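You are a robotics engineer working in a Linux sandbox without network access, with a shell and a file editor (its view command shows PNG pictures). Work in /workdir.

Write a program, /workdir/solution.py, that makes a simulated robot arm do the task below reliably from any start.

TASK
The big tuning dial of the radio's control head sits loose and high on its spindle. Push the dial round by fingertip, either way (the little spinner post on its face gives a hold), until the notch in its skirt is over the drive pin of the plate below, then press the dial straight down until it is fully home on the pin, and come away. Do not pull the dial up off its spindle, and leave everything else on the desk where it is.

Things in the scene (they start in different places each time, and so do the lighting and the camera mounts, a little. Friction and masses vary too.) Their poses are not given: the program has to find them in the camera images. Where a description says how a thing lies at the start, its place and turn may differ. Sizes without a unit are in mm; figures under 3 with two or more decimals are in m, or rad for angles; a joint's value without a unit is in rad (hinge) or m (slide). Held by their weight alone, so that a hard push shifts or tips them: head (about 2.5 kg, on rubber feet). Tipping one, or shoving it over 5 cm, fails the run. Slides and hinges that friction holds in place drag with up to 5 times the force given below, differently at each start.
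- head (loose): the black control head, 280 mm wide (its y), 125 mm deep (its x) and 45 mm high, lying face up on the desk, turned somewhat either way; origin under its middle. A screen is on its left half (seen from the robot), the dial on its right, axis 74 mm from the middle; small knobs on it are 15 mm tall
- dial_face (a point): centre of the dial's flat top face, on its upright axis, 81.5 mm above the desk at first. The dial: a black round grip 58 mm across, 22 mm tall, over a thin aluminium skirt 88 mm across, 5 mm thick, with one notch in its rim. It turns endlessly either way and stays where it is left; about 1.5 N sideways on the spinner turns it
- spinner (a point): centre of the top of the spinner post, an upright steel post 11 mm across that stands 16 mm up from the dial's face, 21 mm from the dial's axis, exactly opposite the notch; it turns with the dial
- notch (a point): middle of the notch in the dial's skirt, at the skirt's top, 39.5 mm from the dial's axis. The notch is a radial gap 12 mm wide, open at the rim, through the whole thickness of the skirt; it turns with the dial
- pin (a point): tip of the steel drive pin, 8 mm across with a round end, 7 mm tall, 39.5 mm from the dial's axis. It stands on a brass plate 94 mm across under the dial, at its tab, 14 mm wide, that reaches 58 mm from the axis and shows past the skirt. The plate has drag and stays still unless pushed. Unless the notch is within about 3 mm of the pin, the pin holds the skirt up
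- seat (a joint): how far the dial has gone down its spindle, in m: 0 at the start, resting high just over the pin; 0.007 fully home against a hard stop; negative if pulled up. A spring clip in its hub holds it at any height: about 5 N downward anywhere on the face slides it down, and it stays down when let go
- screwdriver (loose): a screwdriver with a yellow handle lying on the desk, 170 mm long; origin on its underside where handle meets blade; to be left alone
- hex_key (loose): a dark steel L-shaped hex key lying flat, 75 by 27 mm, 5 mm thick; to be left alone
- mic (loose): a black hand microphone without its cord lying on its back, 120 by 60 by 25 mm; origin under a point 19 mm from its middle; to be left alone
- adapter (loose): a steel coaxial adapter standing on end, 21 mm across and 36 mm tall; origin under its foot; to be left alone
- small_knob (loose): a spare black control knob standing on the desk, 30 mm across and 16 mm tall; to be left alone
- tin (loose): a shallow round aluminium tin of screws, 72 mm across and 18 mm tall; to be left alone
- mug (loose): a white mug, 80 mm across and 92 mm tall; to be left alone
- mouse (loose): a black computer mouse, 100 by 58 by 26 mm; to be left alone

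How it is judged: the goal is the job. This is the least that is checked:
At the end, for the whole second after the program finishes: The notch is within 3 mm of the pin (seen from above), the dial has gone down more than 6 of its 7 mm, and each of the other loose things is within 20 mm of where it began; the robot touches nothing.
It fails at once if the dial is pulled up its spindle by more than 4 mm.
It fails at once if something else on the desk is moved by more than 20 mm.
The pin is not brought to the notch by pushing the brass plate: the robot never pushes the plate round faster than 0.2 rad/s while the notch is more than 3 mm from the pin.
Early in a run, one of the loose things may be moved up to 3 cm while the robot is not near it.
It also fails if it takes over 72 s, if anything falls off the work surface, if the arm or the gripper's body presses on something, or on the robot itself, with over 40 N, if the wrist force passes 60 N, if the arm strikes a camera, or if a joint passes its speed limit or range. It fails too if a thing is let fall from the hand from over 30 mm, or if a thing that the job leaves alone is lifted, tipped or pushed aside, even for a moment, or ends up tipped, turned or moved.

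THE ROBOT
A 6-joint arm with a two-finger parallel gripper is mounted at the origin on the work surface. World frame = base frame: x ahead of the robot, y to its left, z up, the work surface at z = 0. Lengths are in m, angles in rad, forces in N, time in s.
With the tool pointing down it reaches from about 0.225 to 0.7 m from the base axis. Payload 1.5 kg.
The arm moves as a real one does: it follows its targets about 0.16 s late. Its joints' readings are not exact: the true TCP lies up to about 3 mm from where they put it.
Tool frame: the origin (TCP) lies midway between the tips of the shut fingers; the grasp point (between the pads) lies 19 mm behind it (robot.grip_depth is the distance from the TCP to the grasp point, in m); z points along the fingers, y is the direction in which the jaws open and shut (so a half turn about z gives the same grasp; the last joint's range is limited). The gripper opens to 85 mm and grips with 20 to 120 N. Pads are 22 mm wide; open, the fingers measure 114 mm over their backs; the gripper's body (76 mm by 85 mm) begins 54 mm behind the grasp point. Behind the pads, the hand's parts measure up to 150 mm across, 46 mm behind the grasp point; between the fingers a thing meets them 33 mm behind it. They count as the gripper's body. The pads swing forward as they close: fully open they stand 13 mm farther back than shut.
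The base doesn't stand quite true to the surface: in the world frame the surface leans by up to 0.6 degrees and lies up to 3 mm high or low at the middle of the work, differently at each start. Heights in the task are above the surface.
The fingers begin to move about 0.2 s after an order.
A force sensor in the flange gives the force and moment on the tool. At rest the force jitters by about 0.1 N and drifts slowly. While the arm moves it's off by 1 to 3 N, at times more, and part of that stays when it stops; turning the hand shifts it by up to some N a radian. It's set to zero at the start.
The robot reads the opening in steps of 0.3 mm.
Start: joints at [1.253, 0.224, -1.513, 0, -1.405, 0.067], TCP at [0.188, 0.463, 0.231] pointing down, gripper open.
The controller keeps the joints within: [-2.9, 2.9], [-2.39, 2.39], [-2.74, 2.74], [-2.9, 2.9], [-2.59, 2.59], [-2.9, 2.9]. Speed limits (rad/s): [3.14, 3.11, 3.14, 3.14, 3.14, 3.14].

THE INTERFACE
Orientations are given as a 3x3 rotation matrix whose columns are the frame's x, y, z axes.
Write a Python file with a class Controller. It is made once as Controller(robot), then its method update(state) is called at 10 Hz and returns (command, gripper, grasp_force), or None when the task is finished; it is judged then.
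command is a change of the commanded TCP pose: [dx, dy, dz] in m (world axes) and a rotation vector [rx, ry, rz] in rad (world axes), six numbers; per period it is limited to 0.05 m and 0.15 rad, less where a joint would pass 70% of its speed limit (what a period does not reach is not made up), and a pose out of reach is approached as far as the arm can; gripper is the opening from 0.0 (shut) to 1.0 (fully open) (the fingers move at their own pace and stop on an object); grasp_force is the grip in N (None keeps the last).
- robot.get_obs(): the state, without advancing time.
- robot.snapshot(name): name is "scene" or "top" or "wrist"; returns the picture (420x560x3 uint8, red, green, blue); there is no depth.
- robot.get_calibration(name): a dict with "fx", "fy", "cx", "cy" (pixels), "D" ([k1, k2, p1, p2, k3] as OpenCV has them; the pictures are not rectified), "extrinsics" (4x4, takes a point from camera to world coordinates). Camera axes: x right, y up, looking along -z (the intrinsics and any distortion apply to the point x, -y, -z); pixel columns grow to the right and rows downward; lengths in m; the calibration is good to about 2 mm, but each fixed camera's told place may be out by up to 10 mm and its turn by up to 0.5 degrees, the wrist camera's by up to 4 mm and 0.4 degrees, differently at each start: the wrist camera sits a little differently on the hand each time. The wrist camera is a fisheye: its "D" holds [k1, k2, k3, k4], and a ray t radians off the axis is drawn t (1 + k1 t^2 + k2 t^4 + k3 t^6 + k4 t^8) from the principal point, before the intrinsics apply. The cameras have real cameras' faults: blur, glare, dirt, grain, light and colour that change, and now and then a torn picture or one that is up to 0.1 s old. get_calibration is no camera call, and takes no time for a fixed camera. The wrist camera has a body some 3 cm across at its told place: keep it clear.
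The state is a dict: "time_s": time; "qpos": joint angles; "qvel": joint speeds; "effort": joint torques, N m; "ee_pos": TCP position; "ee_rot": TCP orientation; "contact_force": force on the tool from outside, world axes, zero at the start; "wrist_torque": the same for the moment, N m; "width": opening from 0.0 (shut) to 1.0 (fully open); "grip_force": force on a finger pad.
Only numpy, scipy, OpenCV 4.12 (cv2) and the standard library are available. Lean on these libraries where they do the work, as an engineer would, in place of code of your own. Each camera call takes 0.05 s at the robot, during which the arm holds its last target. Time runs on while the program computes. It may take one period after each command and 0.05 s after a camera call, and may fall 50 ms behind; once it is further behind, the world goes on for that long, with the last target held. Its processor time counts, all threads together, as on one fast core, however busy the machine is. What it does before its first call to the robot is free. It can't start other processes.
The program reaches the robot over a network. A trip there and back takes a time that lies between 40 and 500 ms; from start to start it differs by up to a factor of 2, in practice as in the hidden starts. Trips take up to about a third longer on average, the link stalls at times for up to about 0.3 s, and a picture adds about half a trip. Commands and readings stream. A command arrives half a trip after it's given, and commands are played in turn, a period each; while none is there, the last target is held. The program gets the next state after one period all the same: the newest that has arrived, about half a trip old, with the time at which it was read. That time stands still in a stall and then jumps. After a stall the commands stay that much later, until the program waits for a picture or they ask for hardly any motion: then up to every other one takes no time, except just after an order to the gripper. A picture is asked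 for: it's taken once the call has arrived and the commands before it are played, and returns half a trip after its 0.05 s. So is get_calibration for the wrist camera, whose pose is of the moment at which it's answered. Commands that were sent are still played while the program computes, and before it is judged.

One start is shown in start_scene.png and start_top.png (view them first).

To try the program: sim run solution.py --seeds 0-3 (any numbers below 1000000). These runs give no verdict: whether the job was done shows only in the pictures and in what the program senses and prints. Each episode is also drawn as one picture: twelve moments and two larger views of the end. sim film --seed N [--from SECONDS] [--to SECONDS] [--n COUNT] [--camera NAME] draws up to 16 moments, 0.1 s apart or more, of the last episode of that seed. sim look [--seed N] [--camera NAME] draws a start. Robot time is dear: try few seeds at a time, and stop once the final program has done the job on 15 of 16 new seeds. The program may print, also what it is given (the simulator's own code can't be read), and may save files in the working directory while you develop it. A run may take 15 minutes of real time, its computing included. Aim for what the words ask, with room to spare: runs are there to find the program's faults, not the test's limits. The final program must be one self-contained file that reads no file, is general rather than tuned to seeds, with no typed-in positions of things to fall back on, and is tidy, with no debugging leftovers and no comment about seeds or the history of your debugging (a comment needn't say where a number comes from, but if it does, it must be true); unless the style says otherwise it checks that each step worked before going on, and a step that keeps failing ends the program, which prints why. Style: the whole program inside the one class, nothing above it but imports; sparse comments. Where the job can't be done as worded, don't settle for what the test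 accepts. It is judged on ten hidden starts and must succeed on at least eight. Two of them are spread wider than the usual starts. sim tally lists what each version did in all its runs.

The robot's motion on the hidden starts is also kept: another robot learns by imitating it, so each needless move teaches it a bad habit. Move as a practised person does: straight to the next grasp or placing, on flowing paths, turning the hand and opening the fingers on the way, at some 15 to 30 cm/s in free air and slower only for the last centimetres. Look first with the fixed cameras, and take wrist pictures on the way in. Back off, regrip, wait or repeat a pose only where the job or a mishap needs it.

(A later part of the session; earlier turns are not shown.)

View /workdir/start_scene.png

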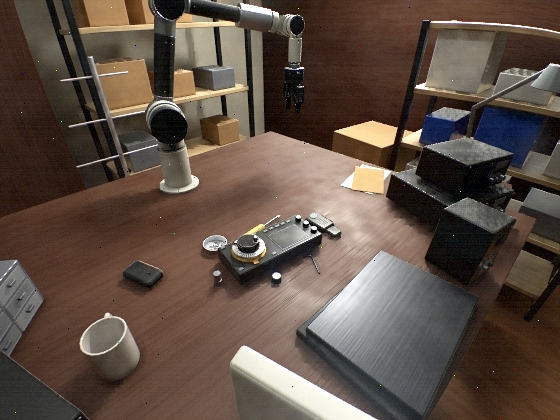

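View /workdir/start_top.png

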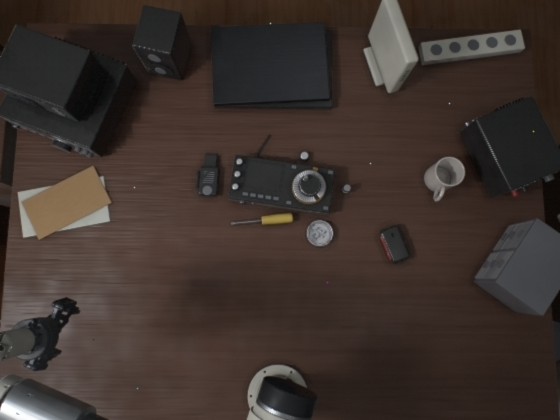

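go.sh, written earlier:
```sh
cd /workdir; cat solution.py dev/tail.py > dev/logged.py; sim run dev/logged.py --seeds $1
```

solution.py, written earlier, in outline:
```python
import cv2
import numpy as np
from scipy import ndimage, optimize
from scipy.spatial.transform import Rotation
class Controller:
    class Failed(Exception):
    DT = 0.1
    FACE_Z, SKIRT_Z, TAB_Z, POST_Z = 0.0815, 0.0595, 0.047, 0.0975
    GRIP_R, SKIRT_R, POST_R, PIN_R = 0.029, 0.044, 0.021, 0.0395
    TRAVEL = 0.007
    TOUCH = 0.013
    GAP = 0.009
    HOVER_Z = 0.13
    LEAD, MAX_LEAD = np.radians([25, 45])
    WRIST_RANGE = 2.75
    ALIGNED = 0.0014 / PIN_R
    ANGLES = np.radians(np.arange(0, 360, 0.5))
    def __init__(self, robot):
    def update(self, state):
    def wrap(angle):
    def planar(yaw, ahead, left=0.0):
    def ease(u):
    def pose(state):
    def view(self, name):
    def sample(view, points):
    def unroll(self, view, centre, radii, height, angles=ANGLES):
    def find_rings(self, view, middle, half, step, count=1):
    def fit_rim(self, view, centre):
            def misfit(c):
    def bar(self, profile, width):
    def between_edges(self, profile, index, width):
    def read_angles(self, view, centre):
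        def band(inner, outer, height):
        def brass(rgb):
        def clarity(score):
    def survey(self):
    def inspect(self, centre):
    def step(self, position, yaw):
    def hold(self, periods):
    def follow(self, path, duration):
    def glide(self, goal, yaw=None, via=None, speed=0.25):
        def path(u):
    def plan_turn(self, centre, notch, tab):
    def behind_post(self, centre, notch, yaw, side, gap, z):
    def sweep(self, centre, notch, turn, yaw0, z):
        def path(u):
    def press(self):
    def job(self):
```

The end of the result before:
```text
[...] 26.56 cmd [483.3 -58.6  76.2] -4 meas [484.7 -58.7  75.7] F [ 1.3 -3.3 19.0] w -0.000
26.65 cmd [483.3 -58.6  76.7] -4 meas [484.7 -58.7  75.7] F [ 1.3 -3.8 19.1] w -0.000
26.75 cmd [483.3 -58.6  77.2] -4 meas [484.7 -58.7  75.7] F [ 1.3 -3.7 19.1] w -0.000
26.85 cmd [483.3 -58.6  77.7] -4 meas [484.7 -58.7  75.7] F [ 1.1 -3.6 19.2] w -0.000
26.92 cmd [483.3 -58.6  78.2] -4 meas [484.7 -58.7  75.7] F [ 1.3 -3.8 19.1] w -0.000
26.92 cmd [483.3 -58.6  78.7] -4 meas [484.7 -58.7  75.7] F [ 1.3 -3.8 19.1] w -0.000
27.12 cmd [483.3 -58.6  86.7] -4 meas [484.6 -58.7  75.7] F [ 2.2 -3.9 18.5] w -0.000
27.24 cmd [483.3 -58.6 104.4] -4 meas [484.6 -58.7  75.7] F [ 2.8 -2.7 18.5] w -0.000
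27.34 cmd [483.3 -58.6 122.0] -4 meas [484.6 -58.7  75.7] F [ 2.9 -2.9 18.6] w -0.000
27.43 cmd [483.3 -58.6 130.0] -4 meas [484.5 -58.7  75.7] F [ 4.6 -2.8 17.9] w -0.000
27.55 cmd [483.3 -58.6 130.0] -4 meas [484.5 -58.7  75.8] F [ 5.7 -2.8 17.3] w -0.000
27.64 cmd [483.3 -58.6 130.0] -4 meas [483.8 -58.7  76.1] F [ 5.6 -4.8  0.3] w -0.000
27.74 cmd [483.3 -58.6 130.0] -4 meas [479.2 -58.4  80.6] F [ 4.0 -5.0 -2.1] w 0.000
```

```bash
cd /workdir; cat > dev/views.py <<'E'
import pickle,sys,glob,numpy as np,cv2
sys.path.insert(0,'.')
from solution import Controller
C=Controller(None)
rows=[]
n=int(sys.argv[1]) if len(sys.argv)>1 else 1
for f in sorted(glob.glob('data/r_*'))[-n:] if n<1000 else sys.argv[2:]:
    d=pickle.load(open(f,'rb'));r=[]
    for v,p,y,k in d['views']:
        if not v['fisheye']: continue
        v=dict(v,image=v['image'].astype('f4'))
        (s,c),=C.find_rings(v,p+C.planar(y,.015),(.11,.11),.0015);c,_=C.fit_rim(v,c)
        a,b=np.mgrid[.065:-.055:-.00033,.06:-.06:-.00033]
        P=c+a[...,None]*C.planar(y,1)+b[...,None]*C.planar(y,0,1)
        r.append(C.sample(v,P).clip(0,255).astype('u1')[...,::-1])
    r=(r+[r[0]*0]*5)[:5];rows.append(np.hstack(r))
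cv2.imwrite('dev/m.png',np.vstack(rows))
E
python3 dev/views.py
```

View /workdir/dev/m.png

View /workdir/pics/film_6_0.png

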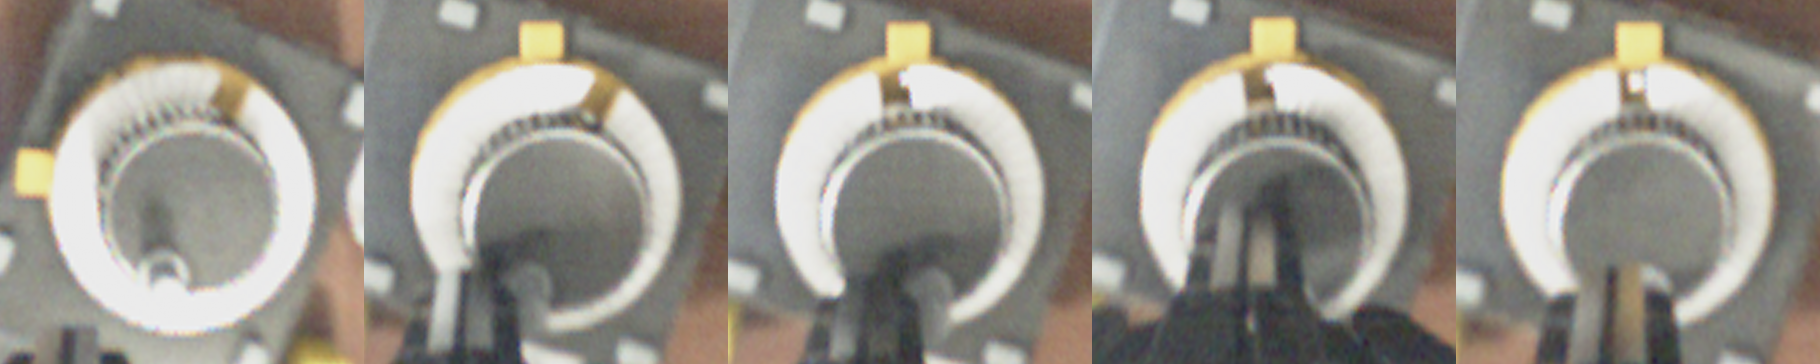

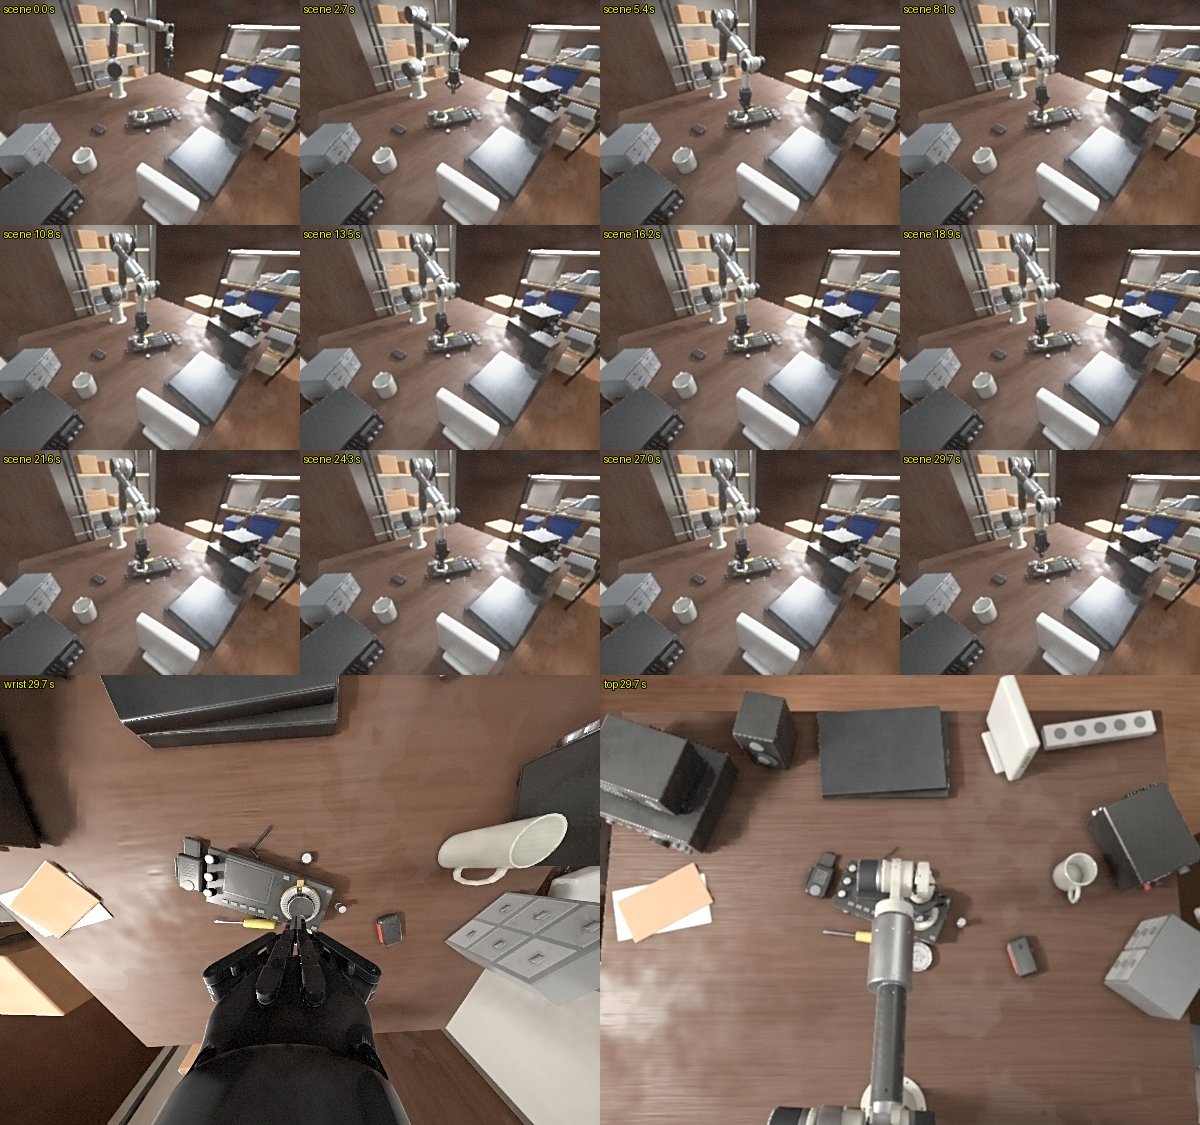

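```bash
cd /workdir; cat > solution.py <<'E'
import cv2
import numpy as np
from scipy import ndimage, optimize, special


class Controller:
    """Pushes the dial round by its spinner with the shut fingertips, then presses it home.

    Angles are world headings. The hand points down; its yaw is the heading of the tool's
    x axis, the side that carries the camera. A turn's side is +1 anticlockwise, -1 clockwise.
    """

    class Failed(Exception):
        pass

    class Mishap(Exception):
        pass

    DT = 0.1
    FACE_Z, SKIRT_Z, PIN_Z, TAB_Z = 0.0815, 0.0595, 0.052, 0.047
    GRIP_R, SKIRT_R, POST_R, PIN_R = 0.029, 0.044, 0.021, 0.0395
    HOVER_Z = 0.14
    TOUCH = 0.0155  # from the TCP to the spinner's axis when a finger's back meets it
    GAP = 0.008
    SHORT, LEAD, MAX_LEAD = np.radians([22, 8, 25])
    WRIST_RANGE = 2.8
    ALIGNED = 0.0018 / PIN_R
    ANGLES = np.radians(np.arange(0, 360, 0.5))

    def __init__(self, robot):
        self.robot = robot
        self.steps = self.run()
        self.push_z = self.FACE_Z + 0.008
        self.skew = 0.0  # the wrist camera's sideways error, learnt while touching the spinner
        self.face_z = None

    def update(self, state):
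        self.state = state
        command = next(self.steps, None)
        return None if command is None else (command, 0.0, 60.0)

    # Geometry

    @staticmethod
    def wrap(angle):
        return (angle + np.pi) % (2 * np.pi) - np.pi

    @staticmethod
    def planar(yaw, ahead, left=0.0):
        return np.array([ahead * np.cos(yaw) - left * np.sin(yaw),
                         ahead * np.sin(yaw) + left * np.cos(yaw), 0.0])

    @staticmethod
    def ease(u):
        u = np.clip(u, 0, 1)
        return u * u * (3 - 2 * u)

    def hand_pose(self):
        return np.block([[self.state["ee_rot"], np.c_[self.state["ee_pos"]]], [np.array([0, 0, 0, 1])]])

    def behind_post(self, notch, yaw, side, gap, z):
        post = self.centre - self.planar(notch, self.POST_R)
        return np.r_[(post + self.planar(yaw, 0, self.skew + side * (self.TOUCH + gap)))[:2], z]

    # Vision

    def view(self, name):
        image = self.robot.snapshot(name).astype(np.float32)
        if name == "wrist":
            self.state = self.robot.get_obs()
            cal = dict(self.wrist_cal, extrinsics=self.hand_pose() @ self.wrist_mount)
        else:
            cal = self.robot.get_calibration(name)
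        return dict(cal, image=image, fisheye=name == "wrist", eye=cal["extrinsics"][:3, 3])

    @staticmethod
    def sample(view, points):
        rays = (points - view["eye"]) @ view["extrinsics"][:3, :3] * [1, -1, -1]
        k = np.array([[view["fx"], 0, view["cx"]], [0, view["fy"], view["cy"]], [0, 0, 1]])
        project = cv2.fisheye.projectPoints if view["fisheye"] else cv2.projectPoints
        pixels = project(rays.reshape(-1, 1, 3), np.zeros(3), np.zeros(3), k, np.asarray(view["D"], float))[0]
        return cv2.remap(view["image"], pixels.reshape(*points.shape[:2], 2).astype(np.float32),
                         None, cv2.INTER_CUBIC, borderMode=cv2.BORDER_REPLICATE)

    def rings(self, centre, radii, angles, height):
        r = radii[:, None]
        return centre + np.dstack([r * np.cos(angles), r * np.sin(angles), 0 * r * angles + height - self.SKIRT_Z])

    def find_skirts(self, view, middle, half, step, count):
        """The best matches for a bright ring round a dark grip, as (score, centre)."""
        x, y = np.mgrid[-half[0]:half[0]:step, -half[1]:half[1]:step]
        grid = np.dstack([middle[0] + x, middle[1] + y, 0 * x + self.SKIRT_Z])
        plan = self.sample(view, grid).mean(axis=2)
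        n = round(0.06 / step)
        u, v = np.mgrid[-n:n + 1, -n:n + 1] * step
        shift = (middle[:2] - view["eye"][:2]) * (self.FACE_Z - self.SKIRT_Z) / (view["eye"][2] - self.FACE_Z)
        ring = (np.hypot(u, v) < self.SKIRT_R + 0.001) & (np.hypot(u - shift[0], v - shift[1]) > self.GRIP_R)
        score = cv2.matchTemplate(plan, cv2.GaussianBlur(ring.astype(np.float32), (0, 0), 1),
                                  cv2.TM_CCOEFF_NORMED, mask=(np.hypot(u, v) < 0.06).astype(np.float32))
        score = np.nan_to_num(score, posinf=0, neginf=0)
        for _ in range(count):
            _, best, _, (col, row) = cv2.minMaxLoc(score)
            yield best, grid[row + n, col + n]
            cv2.circle(score, (col, row), n, 0, -1)

    def fit_rim(self, view, centre):
        """The centre of the skirt's top from its outline, and the share of the outline that fits."""
        eye, angles = view["eye"], self.ANGLES[::6]
        for reach in (0.006, 0.003):
            points = self.rings(centre, self.SKIRT_R + np.arange(-reach, reach, 0.00025), angles, self.SKIRT_Z)
            blue = self.sample(view, points)[..., 2]
            slope = ndimage.gaussian_filter(blue, (2, 0.7), order=(1, 0), mode=("nearest", "wrap"))
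            rays = points[slope.argmin(axis=0), np.arange(len(angles))] - eye

            def misfit(c):
                rim = eye + rays * (c[2] - eye[2]) / rays[:, 2:]
                return np.linalg.norm(rim - c, axis=1) - self.SKIRT_R

            fit = optimize.least_squares(misfit, centre, loss="cauchy", f_scale=0.0004, x_scale=0.001)
            centre = fit.x
        return centre, np.mean(np.abs(fit.fun) < 0.001)

    @staticmethod
    def brass(rgb):
        return (rgb[..., 0] + rgb[..., 1]) / 2 - rgb[..., 2]

    def find_mark(self, view, centre, radii, height, width, shade, expected, pin=None):
        """The heading of a radial strip in which shade() is high, and how clearly it shows."""
        profile = shade(self.sample(view, self.rings(centre, radii, self.ANGLES, height))).mean(axis=0)
        n = round(width / radii.mean() / self.ANGLES[1])
        flank = ndimage.uniform_filter1d(profile, n // 2 | 1, mode="wrap")
        score = (ndimage.uniform_filter1d(profile, n | 1, mode="wrap")
                 - np.maximum(np.roll(flank, 3 * n // 4), np.roll(flank, -(3 * n // 4))))
        score /= 1.48 * np.median(np.abs(score - np.median(score))) + 0.5
        favour = 1 if expected is None else 1 + (np.abs(self.wrap(self.ANGLES - expected)) < 0.45)
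        best = np.argmax(score * favour)

        angles = self.ANGLES[best] + np.linspace(-1.3, 1.3, 61) * width / radii.mean()
        points = self.rings(centre, radii, angles, height)
        used = np.ones(points.shape[:2], bool)
        if pin is not None:
            eye = view["eye"]
            seen = eye + (pin - eye) * (points[0, 0, 2] - eye[2]) / (pin[2] - eye[2])
            used = np.linalg.norm(points - seen, axis=2) > 0.0048
        values = shade(self.sample(view, points))[used]
        r, a = (grid[used] for grid in np.meshgrid(radii, angles, indexing="ij"))

        def misfit(p):
            across = r * np.sin(a - p[0])
            strip = special.expit((p[1] * width / 2 - np.abs(across)) / 0.0005)
            basis = np.c_[np.ones_like(r), across, r, strip, strip * r]
            return basis @ np.linalg.lstsq(basis, values, rcond=None)[0] - values

        start = self.ANGLES[best]
        fit = optimize.least_squares(misfit, [start, 0.95], bounds=([start - 0.15, 0.75], [start + 0.15, 1.15]))
        return fit.x[0], score[best]

    def find_tab(self, view, centre, expected=None):
        return self.find_mark(view, centre, np.linspace(0.05, 0.056, 7), self.TAB_Z, 0.014, self.brass, expected)

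    def find_notch(self, view, centre, tab, expected=None):
        pin = centre + self.planar(tab, self.PIN_R) + [0, 0, self.PIN_Z - self.SKIRT_Z]
        return self.find_mark(view, centre, np.linspace(0.0325, 0.0425, 14), self.SKIRT_Z, 0.012,
                              lambda rgb: self.brass(rgb) - rgb[..., 2], expected, pin)

    def survey(self):
        for _ in range(5):
            view = self.view("top")
            for match, centre in self.find_skirts(view, np.array([0.5, 0.0]), (0.3, 0.46), 0.002, 3):
                tab, tab_clarity = self.find_tab(view, centre)
                notch, notch_clarity = self.find_notch(view, centre, tab)
                print("top", match, centre, np.degrees([notch, tab]), notch_clarity, tab_clarity)  # DEV
                if match > 0.5 and tab_clarity > 3 and notch_clarity > 1:
                    self.centre, self.notch, self.tab = centre, notch, tab
                    return
            yield from self.hold(1)
        raise self.Failed("the dial does not show in the top camera")

    def inspect(self, settle, need_tab=True):
        """Measures the dial with the wrist camera; true if it showed clearly."""
        yield from self.hold(settle)
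        for _ in range(3):
            view = self.view("wrist")
            match, rough = next(self.find_skirts(view, self.centre, (0.125, 0.125), 0.0015, 1))
            centre, share = self.fit_rim(view, rough)
            tab, tab_clarity = self.find_tab(view, centre, self.tab)
            if tab_clarity < 5:
                tab = self.tab
            notch, notch_clarity = self.find_notch(view, centre, tab, self.notch)
            print("wrist %.2f m %.2f" % (self.state["time_s"], match), centre, "sh %.2f" % share, np.degrees([notch, tab, self.wrap(tab - notch)]).round(1), "cl %.1f %.1f" % (notch_clarity, tab_clarity))  # DEV
            if match > 0.35:
                self.centre = rough
                if share > 0.5 and notch_clarity > 2 and (tab_clarity >= 5 or not need_tab):
                    self.centre, self.notch, self.tab = centre, notch, tab
                    return True
            yield from self.hold(1)
        return False

    # Motion

    def step(self, position, yaw):
        command = np.r_[position - self.position, 0, 0, yaw - self.yaw]
        self.position, self.yaw = position, yaw
        return command

    def hold(self, periods):
        for _ in range(periods):
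            yield np.zeros(6)

    def follow(self, path, duration, guarded=False):
        rest = np.array(self.state["contact_force"])
        periods = int(np.ceil(duration / self.DT))
        for k in range(1, periods + 1):
            force = self.state["contact_force"] - rest
            if guarded and force[2] > 12:
                self.push_z += 0.002
                raise self.Mishap("the fingertips came down on the dial")
            if guarded and np.hypot(*force[:2]) > 35:
                raise self.Mishap("the dial jammed")
            yield self.step(*path(k / periods))

    def glide(self, goal, yaw=None, via=None, speed=0.2):
        start, yaw0 = self.position, self.yaw
        turn = 0 if yaw is None else yaw - yaw0
        via = (start + goal) / 2 if via is None else via
        length = np.linalg.norm(via - start) + np.linalg.norm(goal - via)

        def path(u):
            u = self.ease(u)
            return (1 - u) ** 2 * start + 2 * u * (1 - u) * via + u * u * goal, yaw0 + u * turn

        yield from self.follow(path, max(0.4, length / speed, abs(turn) / 0.95))

    def come_away(self):
        """Rises, drawing away from the spinner first so as not to drag the dial up."""
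        away = self.position - self.centre + self.planar(self.notch, self.POST_R)
        spot = self.position[:2] + 0.008 * away[:2] / np.linalg.norm(away[:2])
        via = np.r_[spot, max(self.position[2], self.push_z)]
        yield from self.glide(np.r_[spot, self.HOVER_Z], via=via, speed=0.07)

    # The job

    def plan_turn(self):
        """The shortest turn that the wrist's range allows, and the hand's first and last yaw."""
        bearing = np.arctan2(self.centre[1], self.centre[0])
        tab = bearing + self.wrap(self.tab - bearing)
        short = self.wrap(tab - self.notch)
        for turn in (short, short - np.copysign(2 * np.pi, short)):
            side = np.copysign(1, turn)
            arc = side * max(0, abs(turn) - self.SHORT)
            square = tab - turn
            yaw = bearing + np.clip(square + side * self.LEAD - bearing, -self.WRIST_RANGE, self.WRIST_RANGE)
            if abs(yaw - square) <= self.MAX_LEAD:
                break
        return side, arc, yaw, square + arc + side * self.LEAD

    def approach(self):
        for _ in range(3):
            side, _, yaw, _ = self.plan_turn()
            aimed = self.centre
            yield from self.glide(self.behind_post(self.notch, yaw, side, self.GAP, self.HOVER_Z), yaw)
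            seen = yield from self.inspect(2, need_tab=False)
            if seen and np.hypot(*(self.centre - aimed)[:2]) < 0.04:
                return
        raise self.Failed("the dial does not show in the wrist camera")

    def sweep(self):
        """Comes down behind the spinner and pushes it round until the notch is just short of the pin."""
        side, arc, yaw0, yaw1 = self.plan_turn()
        notch = self.notch
        offset = self.position - self.behind_post(notch, yaw0, side, self.GAP, self.push_z)
        spin = self.yaw - yaw0
        aimed = max(0.5, abs(spin) / 0.95, np.hypot(*offset[:2]) / 0.06)
        down = aimed + 0.7
        carry = max(0.6, abs(arc) / 0.9)
        total = down + 0.1 + carry

        def path(u):
            t = u * total
            left = 1 - self.ease(t / aimed)
            high = (1 - self.ease((t - down) / 1.2 + 1)) ** 1.3
            gap = self.GAP * (1 - self.ease((t - down + 0.2) / 0.7))
            done = self.ease((t - down - 0.1) / carry)
            yaw = yaw0 + done * (yaw1 - yaw0)
            spot = self.behind_post(notch + done * arc, yaw, side, gap, self.push_z)
            return spot + offset * [left, left, high], yaw + left * spin

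        yield from self.follow(path, total, guarded=True)
        self.notch = notch + arc
        return side

    def trim(self, side):
        """Pushes the rest of the way as measured from where the finger stands, and checks it."""
        for _ in range(5):
            if not (yield from self.inspect(3)):
                raise self.Mishap("the notch and the tab did not show clearly")
            error = side * self.wrap(self.tab - self.notch)
            across = self.planar(self.yaw, 0, 1)
            tip = self.state["ee_pos"]
            print("  side", side, "touch", (tip - self.centre + self.planar(self.notch, self.POST_R)) @ np.c_[self.planar(self.yaw, 1), side * across], "give", (self.position - tip) @ np.c_[self.planar(self.yaw, 1), -side * across], self.state["contact_force"])  # DEV
            if abs(error) < self.ALIGNED:
                return
            if error > self.SHORT + 0.5:
                self.push_z -= 0.003
                raise self.Mishap("the finger lost the spinner")
            if error < 0:
                self.skew += (tip - self.behind_post(self.notch, self.yaw, side, 0, 0)) @ across
                raise self.Mishap("the notch went past the pin")
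            chord = self.planar(self.notch, self.POST_R) - self.planar(self.tab, self.POST_R)
            yield from self.glide(self.position + chord, speed=0.012)
            self.notch = self.tab
        raise self.Mishap("the notch would not come over the pin")

    def press(self, side):
        """Presses near the face's middle until the dial stops, and checks how far it went."""
        spot = self.centre + self.planar(self.yaw, 0.004, self.skew + side * 0.009)
        via = self.position + self.planar(self.yaw, 0.02, side * 0.007)
        yield from self.glide(np.r_[spot[:2], self.push_z], via=via, speed=0.05)
        rest = self.state["contact_force"][2]
        lead, touched, trace = 0.005, None, []
        for _ in range(80):
            now, z = self.state["time_s"], self.state["ee_pos"][2]
            force = self.state["contact_force"][2] - rest
            touched = None if force < 2.5 else touched or z
            trace.append((now, z))
            earlier = [height for time, height in trace if time < now - 0.25]
            stopped = touched and earlier and earlier[-1] - z < 0.0002
            depth = (self.face_z or touched or z) - z
            if stopped and (force > 34 or depth > 0.0062 and force > 18):
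                break
            if z < self.FACE_Z - 0.02:
                raise self.Mishap("the fingertips found no dial to press")
            if touched and force < 34 and depth < 0.0062:
                lead = min(lead + 0.00015, 0.01)
            # The arm is springy: leading the measured height by little bounds the force on a late link.
            target = np.clip(z - lead, self.position[2] - 0.0015, self.position[2])
            yield self.step(np.r_[self.position[:2], target], self.yaw)
        print("  press touched", touched, "depth %.4f force %.1f lead %.4f" % (depth, force, lead))  # DEV
        self.face_z = self.face_z or touched
        if depth < 0.006:
            raise self.Mishap(f"the dial stopped {depth * 1000:.1f} mm down")

    def job(self):
        yield from self.survey()
        for _ in range(4):
            try:
                yield from self.approach()
                side = yield from self.sweep()
                yield from self.trim(side)
                yield from self.press(side)
            except self.Mishap as mishap:
                print("Mishap:", mishap)
                yield from self.come_away()
                if self.state["time_s"] > 52:
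                    break
            else:
                yield from self.come_away()
                print("The dial is home.")
                return
        raise self.Failed("the dial could not be brought home")

    def run(self):
        self.position = np.array(self.state["ee_pos"])
        self.yaw = np.arctan2(self.state["ee_rot"][1, 0], self.state["ee_rot"][0, 0])
        self.wrist_cal = self.robot.get_calibration("wrist")
        self.wrist_mount = np.linalg.inv(self.hand_pose()) @ self.wrist_cal["extrinsics"]
        try:
            yield from self.job()
        except self.Failed as failure:
            print("Stopped:", failure)
E
cat > dev/off.py <<'E'
import pickle,sys,glob,numpy as np,cv2,time
sys.path.insert(0,'.')
np.set_printoptions(precision=4,suppress=True,linewidth=150)
from solution import Controller
C=Controller(None)
def w(v,c0):
    t=time.time()
    m,r=next(C.find_skirts(v,c0,(.125,.125),.0015,1));c,sh=C.fit_rim(v,r)
    tab,tc=C.find_tab(v,c);n,nc=C.find_notch(v,c,tab)
    print(' m %.2f'%m,c,'sh %.2f'%sh,np.degrees([n,tab,C.wrap(tab-n)]).round(1),'cl %.1f %.1f t %.3f'%(nc,tc,time.time()-t))
if 'top' in sys.argv:
  c0=pickle.load(open(sorted(glob.glob('data/p0*'))[0],'rb'))['top'][1]
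  for s in range(3,51):
    v=dict(c0,image=cv2.imread(f'data/top/s{s}.png')[...,::-1].astype('f4'),fisheye=False,eye=c0['extrinsics'][:3,3]);o=''
    for m,c in C.find_skirts(v,np.array([.5,0]),(.3,.46),.002,2):
        tab,tc=C.find_tab(v,c);n,nc=C.find_notch(v,c,tab);o+=' | m %.2f n %4.0f t %4.0f cl %.1f %.1f'%(m,np.degrees(C.wrap(n)),np.degrees(C.wrap(tab)),nc,tc)
    print(s,o)
if 'p' in sys.argv:
  for f in sorted(glob.glob('data/p1_*')):
    print(f)
    for n,im,c,o,p,y in pickle.load(open(f,'rb'))['pics'][1:]:
        w(dict(c,image=im.astype('f4'),fisheye=True,eye=c['extrinsics'][:3,3]),p+C.planar(y,.02))
if 'r' in sys.argv:
  for f in sorted(glob.glob('data/r_*')):
    print(f)
    for v,p,y,k in pickle.load(open(f,'rb'))['views']:
        if v['fisheye']: w(dict(v,image=v['image'].astype('f4')),p+C.planar(y,.015))
E
python3 dev/off.py top p r
```

```text
3  | m 0.73 n -173 t   -4 cl 14.2 20.3 | m 0.34 n -156 t  142 cl 2.0 1.9
4  | m 0.81 n  115 t  -31 cl 9.3 26.9 | m 0.62 n  132 t  179 cl 1.0 0.5
5  | m 0.77 n  155 t  -25 cl 25.7 23.3 | m 0.40 n  -90 t  150 cl 1.2 3.9
6  | m 0.83 n -130 t   49 cl 12.4 7.5 | m 0.30 n -108 t  144 cl 3.2 3.6
7  | m 0.78 n -126 t  -37 cl 7.5 20.6 | m 0.35 n -135 t -162 cl 4.1 2.4
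8  | m 0.70 n  177 t   42 cl 6.6 13.0 | m 0.37 n -123 t  133 cl 1.3 1.1
9  | m 0.76 n  -95 t    8 cl 15.0 5.5 | m 0.49 n  158 t   48 cl 6.0 1.2
10  | m 0.79 n   89 t  -13 cl 9.5 18.7 | m 0.57 n   34 t -159 cl 2.9 0.4
11  | m 0.71 n  -88 t  -19 cl 24.7 9.1 | m 0.50 n   38 t  168 cl 2.5 0.5
12  | m 0.80 n  114 t  -16 cl 14.8 20.5 | m 0.56 n   39 t  -29 cl 1.9 1.2
13  | m 0.76 n  -89 t  -28 cl 4.9 9.6 | m 0.35 n -101 t -122 cl 1.3 3.7
14  | m 0.67 n -153 t   23 cl 3.2 25.3 | m 0.59 n   42 t -150 cl 1.2 1.5
15  | m 0.76 n   79 t  -23 cl 7.0 13.6 | m 0.34 n -119 t  123 cl 1.9 4.5
16  | m 0.77 n   87 t   13 cl 8.9 8.9 | m 0.33 n  -97 t  151 cl 1.9 4.1
17  | m 0.77 n  161 t  -15 cl 8.3 21.9 | m 0.37 n -122 t  120 cl 3.8 2.9
18  | m 0.73 n  166 t    1 cl 18.7 13.5 | m 0.28 n -127 t   13 cl 1.7 1.1
19  | m 0.82 n -159 t  -38 cl 14.9 28.7 | m 0.36 n -126 t  113 cl 0.9 7.7
20  | m 0.78 n   81 t  -14 cl 17.0 15.6 | m 0.62 n   34 t  119 cl 2.0 0.7
21  | m 0.77 n  -70 t   16 cl 5.6 17.3 | m 0.37 n -150 t -157 cl 1.4 4.7
22  | m 0.81 n  -47 t   27 cl 11.2 17.4 | m 0.35 n   41 t  162 cl 1.5 3.9
23  | m 0.83 n -104 t    6 cl 13.3 24.7 | m 0.59 n -178 t -179 cl 1.9 0.7
24  | m 0.76 n -157 t   10 cl 7.9 22.6 | m 0.38 n   92 t  150 cl 2.1 4.3
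25  | m 0.76 n  122 t  -22 cl 6.5 14.3 | m 0.60 n -171 t  137 cl 1.6 1.2
26  | m 0.75 n -164 t   22 cl 11.7 28.6 | m 0.36 n  113 t  135 cl 1.6 3.3
27  | m 0.72 n -131 t   12 cl 5.7 22.3 | m 0.39 n -160 t -173 cl 1.7 0.3
28  | m 0.77 n  154 t  -15 cl 4.9 13.3 | m 0.59 n   49 t   46 cl 3.5 1.2
29  | m 0.79 n   84 t  -16 cl 6.7 20.1 | m 0.32 n  -69 t  129 cl 1.5 0.8
30  | m 0.77 n -104 t   14 cl 7.1 17.4 | m 0.61 n   28 t   55 cl 1.5 1.8
31  | m 0.77 n   52 t  -18 cl 6.6 10.5 | m 0.41 n -170 t   19 cl 1.5 2.1
32  | m 0.79 n  -95 t   -5 cl 4.0 10.3 | m 0.39 n -154 t  110 cl 1.4 6.7
33  | m 0.76 n  156 t    6 cl 9.2 20.6 | m 0.35 n  119 t  135 cl 1.9 3.1
34  | m 0.84 n -100 t   17 cl 5.7 29.1 | m 0.33 n   26 t   34 cl 3.9 0.3
35  | m 0.78 n   86 t  -10 cl 10.7 13.7 | m 0.38 n    6 t  160 cl 2.0 3.4
36  | m 0.76 n  175 t    4 cl 22.8 24.3 | m 0.62 n   43 t  172 cl 1.4 0.5
37  | m 0.81 n -153 t   25 cl 29.2 16.0 | m 0.55 n -161 t   32 cl 4.1 0.4
38  | m 0.72 n  105 t   44 cl 4.8 22.2 | m 0.40 n   34 t  152 cl 1.1 4.3
39  | m 0.77 n -142 t  -21 cl 9.6 27.8 | m 0.57 n -154 t  153 cl 5.5 2.9
40  | m 0.84 n -118 t  -16 cl 11.7 22.5 | m 0.40 n -119 t -109 cl 3.4 0.7
41  | m 0.81 n  180 t   53 cl 20.4 20.8 | m 0.55 n  -49 t  -80 cl 1.1 0.6
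42  | m 0.76 n  -88 t  -31 cl 3.2 18.5 | m 0.38 n  109 t  119 cl 1.2 5.4
43  | m 0.75 n  113 t   -4 cl 8.4 22.2 | m 0.38 n  -18 t  124 cl 1.2 5.1
44  | m 0.76 n  -61 t   24 cl 5.7 17.2 | m 0.60 n -172 t   98 cl 1.4 1.6
45  | m 0.81 n -101 t   18 cl 4.4 17.3 | m 0.36 n   31 t  157 cl 2.4 5.8
46  | m 0.74 n   74 t    9 cl 3.4 13.2 | m 0.64 n -173 t  174 cl 1.0 0.5
47  | m 0.76 n   93 t  -20 cl 4.0 10.5 | m 0.41 n -138 t  -75 cl 5.5 0.6
48  | m 0.76 n -114 t   -5 cl 3.6 19.6 | m 0.32 n -175 t -162 cl 0.9 0.8
49  | m 0.82 n   86 t   18 cl 9.9 22.4 | m 0.55 n -177 t  -45 cl 1.3 0.6
50  | m 0.75 n -108 t   22 cl 2.3 11.9 | m 0.33 n   67 t  -42 cl 1.3 0.8
data/p1_17992170672.pkl
 m 0.72 [ 0.4804 -0.0636  0.0697] sh 0.91 [246.5 355.5 109. ] cl 34.6 20.4 t 0.028
 m 0.71 [ 0.479  -0.0629  0.0697] sh 0.94 [246.3 356.3 109.9] cl 19.2 18.2 t 0.027
 m 0.72 [ 0.4788 -0.0665  0.0689] sh 0.90 [245.9 355.9 110.1] cl 20.1 24.3 t 0.029
 m 0.71 [ 0.4788 -0.0658  0.0686] sh 0.93 [246.5 356.1 109.6] cl 12.6 17.4 t 0.026
data/p1_17992170776.pkl
 m 0.75 [0.5297 0.0743 0.064 ] sh 0.86 [ 178.5   43.3 -135.2] cl 7.8 30.1 t 0.032
 m 0.82 [0.5297 0.0742 0.0635] sh 0.90 [ 177.9   42.9 -135. ] cl 8.8 41.8 t 0.028
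 m 0.78 [0.5976 0.0625 0.2584] sh 0.47 [217.  126.8 -90.2] cl 1.0 5.0 t 0.057
 m 0.77 [0.5296 0.0748 0.064 ] sh 0.91 [ 177.5   42.8 -134.6] cl 3.8 53.9 t 0.031
data/p1_17992170884.pkl
 m 0.67 [ 0.4829 -0.0368  0.0614] sh 0.87 [271.2 341.   69.7] cl 8.7 29.9 t 0.026
 m 0.71 [ 0.4799 -0.0361  0.0599] sh 0.93 [272.3 341.8  69.5] cl 5.4 31.9 t 0.027
 m 0.76 [ 0.4804 -0.0389  0.0598] sh 0.90 [271.8 341.7  70. ] cl 6.3 39.1 t 0.026
 m 0.78 [ 0.4801 -0.0417  0.0591] sh 0.91 [271.7 341.4  69.7] cl 6.3 32.7 t 0.028
data/r_179921724128.pkl
 m 0.68 [ 0.4811 -0.0642  0.0708] sh 0.92 [246.1 355.8 109.8] cl 39.8 17.2 t 0.024
 m 0.64 [ 0.4782 -0.0675  0.0681] sh 0.88 [327.1 356.2  29.1] cl 12.7 21.3 t 0.025
 m 0.69 [ 0.4787 -0.0663  0.0678] sh 0.83 [  4.7 356.1  -8.6] cl 9.8 21.4 t 0.027
 m 0.61 [ 0.4793 -0.0668  0.0682] sh 0.81 [  4.3 356.2  -8.1] cl 9.6 21.2 t 0.025
 m 0.67 [ 0.4802 -0.0657  0.0703] sh 0.82 [359.6 355.9  -3.7] cl 7.1 13.8 t 0.023
```

```bash
cd /workdir; python3 - <<'E'
s=open('solution.py').read()
s=s.replace('''misfit, centre, loss="cauchy", f_scale=0.0004, x_scale=0.001)''','''misfit, centre, bounds=(centre - 0.015, centre + 0.015),
                                         loss="cauchy", f_scale=0.0004, x_scale=0.001)''')
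s=s.replace("for reach in (0.006, 0.003):","for reach in (0.006, 0.004, 0.003):")
open('solution.py','w').write(s)
E
python3 dev/off.py p | sed -n 6,10p; sh dev/go.sh 0-3; python3 dev/views.py 4
```

View /workdir/dev/m.png

```text
data/p1_17992170776.pkl
 m 0.75 [0.5297 0.0743 0.064 ] sh 0.86 [ 178.6   43.3 -135.3] cl 7.8 30.1 t 0.032
 m 0.82 [0.5297 0.0742 0.0634] sh 0.88 [ 177.9   43.  -134.9] cl 8.9 41.8 t 0.026
 m 0.78 [0.53   0.0747 0.066 ] sh 0.88 [ 177.6   42.7 -134.9] cl 6.0 44.0 t 0.030
 m 0.77 [0.5296 0.0748 0.0639] sh 0.89 [ 177.4   42.8 -134.6] cl 3.7 53.9 t 0.030
seed 0: ran (20.36 s, 0.16 s of it while the program computed)
  peaks (forces smoothed over 0.04 s; joint_speed as a share of its limit): {'wrist_N': 48.54, 'joint_speed': 0.41}
  printed:
    top 0.782148540019989 [ 0.486  -0.066   0.0595] [246.4396 355.4216] 9.809615 19.514341
    wrist 4.27 m 0.72 [ 0.4809 -0.0638  0.0704] sh 0.86 [246.2 355.7 109.5] cl 46.7 18.3
    wrist 7.92 m 0.65 [ 0.4784 -0.0668  0.0679] sh 0.85 [325.  355.9  30.9] cl 15.0 18.6
      side 1.0 touch [0.0004 0.0169] give [0.0004 0.0009] [ 4.4392 -3.1168 -0.5349]
    wrist 9.57 m 0.66 [ 0.4786 -0.066   0.0682] sh 0.82 [  0.7 355.9  -4.7] cl 10.5 20.7
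      side 1.0 touch [0.0004 0.0172] give [-0.0001  0.0003] [ 4.0308 -4.8246  0.618 ]
    Mishap: the notch went past the pin
    wrist 11.43 m 0.75 [ 0.4768 -0.0679  0.069 ] sh 0.93 [  0.4 356.2  -4.3] cl 15.9 20.5
    wrist 13.93 m 0.56 [ 0.479  -0.0668  0.0691] sh 0.88 [353.7 355.8   2. ] cl 9.7 20.0
      side -1.0 touch [-0.0021  0.0176] give [ 0.0002 -0.    ] [ 2.0461 -6.9509  1.1282]
      press touched 0.08292616290956448 depth 0.0079 force 45.7 lead 0.0063
    The dial is home.
    /workdir/data/r_179921742148.pkl
seed 1: ran (26.47 s, 0.14 s of it while the program computed)
  peaks (forces smoothed over 0.04 s; joint_speed as a share of its limit): {'wrist_N': 32.86, 'joint_speed': 0.42}
  printed:
    top 0.7027616500854492 [0.62   0.092  0.0595] [168.5071 353.5798] 2.6997452 17.785582
    wrist 4.12 m 0.63 [0.6288 0.0783 0.0626] sh 0.71 [ 168.2  352.  -176.2] cl 6.4 21.2
    wrist 9.11 m 0.73 [0.6273 0.0828 0.0627] sh 0.75 [ 40.8 352.8 -48. ] cl 6.4 31.4
      side -1.0 touch [-0.0034  0.0143] give [0.0009 0.0032] [-7.4255 -6.7816  2.7222]
    wrist 11.25 m 0.77 [0.6276 0.0837 0.0617] sh 0.82 [344.2 353.6   9.4] cl 6.1 27.2
      side -1.0 touch [-0.0034  0.0148] give [-0.0005 -0.0002] [-2.0512 -1.821  -0.9306]
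    Mishap: the notch went past the pin
    wrist 13.10 m 0.78 [0.6268 0.0867 0.0597] sh 0.84 [343.5 353.2   9.6] cl 6.1 27.9
    wrist 15.66 m 0.77 [0.6279 0.0842 0.0614] sh 0.80 [344.5 353.7   9.2] cl 6.5 30.0
      side 1.0 touch [-0.0014  0.0192] give [-0.0001  0.0003] [-4.795   0.4761 -0.6475]
    wrist 16.74 m 0.76 [0.6281 0.0842 0.0614] sh 0.82 [344.2 353.7   9.5] cl 6.4 28.9
      side 1.0 touch [-0.0015  0.0154] give [-0.0002  0.0001] [-4.8479  0.6551  0.0981]
    wrist 17.81 m 0.75 [0.6281 0.0843 0.0613] sh 0.78 [343.9 353.5   9.6] cl 5.9 33.4
      side 1.0 touch [-0.0016  0.0118] give [-0.0002  0.0001] [-4.6333  0.8605  0.0731]
    wrist 18.89 m 0.76 [0.6278 0.0841 0.0612] sh 0.83 [343.9 353.8   9.9] cl 6.9 25.7
      side 1.0 touch [-0.0016  0.0088] give [-0.0002  0.0004] [-4.6485  1.6892  0.1284]
    wrist 19.95 m 0.76 [0.6279 0.0841 0.0609] sh 0.81 [354.1 353.8  -0.3] cl 4.7 28.8
      side 1.0 touch [-0.0019  0.009 ] give [0.0001 0.0004] [-6.1352  2.0738  0.5313]
      press touched 0.0790840410728955 depth 0.0076 force 29.2 lead 0.0066
    The dial is home.
    /workdir/data/r_179921742834.pkl
seed 2: ran (18.27 s, 0.13 s of it while the program computed)
  peaks (forces smoothed over 0.04 s; joint_speed as a share of its limit): {'wrist_N': 42.05, 'joint_speed': 0.4}
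  printed:
    top 0.7338069677352905 [ 0.554  -0.004   0.0595] [223.7742 359.7426] 3.4445136 8.827979
    wrist 4.73 m 0.66 [ 0.5456 -0.0004  0.0614] sh 0.76 [222.5 359.7 137.2] cl 4.1 42.6
    wrist 8.97 m 0.63 [ 0.5413 -0.0051  0.0623] sh 0.87 [319.   -0.2  40.8] cl 6.4 23.1
      side 1.0 touch [0.0007 0.0155] give [0.0003 0.0009] [-1.0078 -0.7848 -0.3325]
    wrist 10.95 m 0.61 [ 0.541  -0.0039  0.061 ] sh 0.88 [354.6 359.8   5.2] cl 8.6 24.6
      side 1.0 touch [0.002 0.012] give [-0.0001  0.0003] [-2.1863  0.7991 -0.91  ]
    wrist 11.97 m 0.59 [ 0.5412 -0.004   0.0608] sh 0.82 [ 0.1 -0.1 -0.2] cl 7.3 23.9
      side 1.0 touch [0.0017 0.0121] give [-0.0001  0.0003] [-2.4765  0.7461 -0.46  ]
      press touched 0.07999326321050297 depth 0.0077 force 39.6 lead 0.0063
    The dial is home.
    /workdir/data/r_179921742019.pkl
seed 3: ran (18.57 s, 0.14 s of it while the program computed)
  peaks (forces smoothed over 0.04 s; joint_speed as a share of its limit): {'wrist_N': 38.98, 'joint_speed': 0.4}
  printed:
    top 0.7366197109222412 [ 0.582  -0.054   0.0595] [188.532  358.5585] 11.456862 21.965496
    wrist 5.42 m 0.69 [ 0.5811 -0.0456  0.0646] sh 0.89 [187.6 358.4 170.9] cl 14.7 35.9
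    wrist 10.28 m 0.67 [ 0.5812 -0.0462  0.0628] sh 0.81 [326.2 358.9  32.7] cl 7.5 52.9
      side 1.0 touch [-0.0012  0.0131] give [0.0001 0.0007] [ 0.3322 -2.0521 -0.986 ]
    wrist 11.95 m 0.67 [ 0.5812 -0.0455  0.0624] sh 0.84 [356.5 358.8   2.3] cl 10.2 55.9
      side 1.0 touch [-0.0007  0.0112] give [-0.      0.0003] [-0.7104  0.1267 -1.9677]
      press touched 0.07889180334274375 depth 0.0078 force 36.1 lead 0.0066
    The dial is home.
    /workdir/data/r_179921742046.pkl
seed 0 drawn, picture: /workdir/pics/film_10_0.png
seed 1 drawn, picture: /workdir/pics/film_10_1.png
seed 2 drawn, picture: /workdir/pics/film_10_2.png
seed 3 drawn, picture: /workdir/pics/film_10_3.png
4 run
Traceback (most recent call last):
  File "/workdir/dev/views.py", line 12, in <module>
    (s,c),=C.find_rings(v,p+C.planar(y,.015),(.11,.11),.0015);c,_=C.fit_rim(v,c)
           ^^^^^^^^^^^^
AttributeError: 'Controller' object has no attribute 'find_rings'. Did you mean: 'find_skirts'?
```

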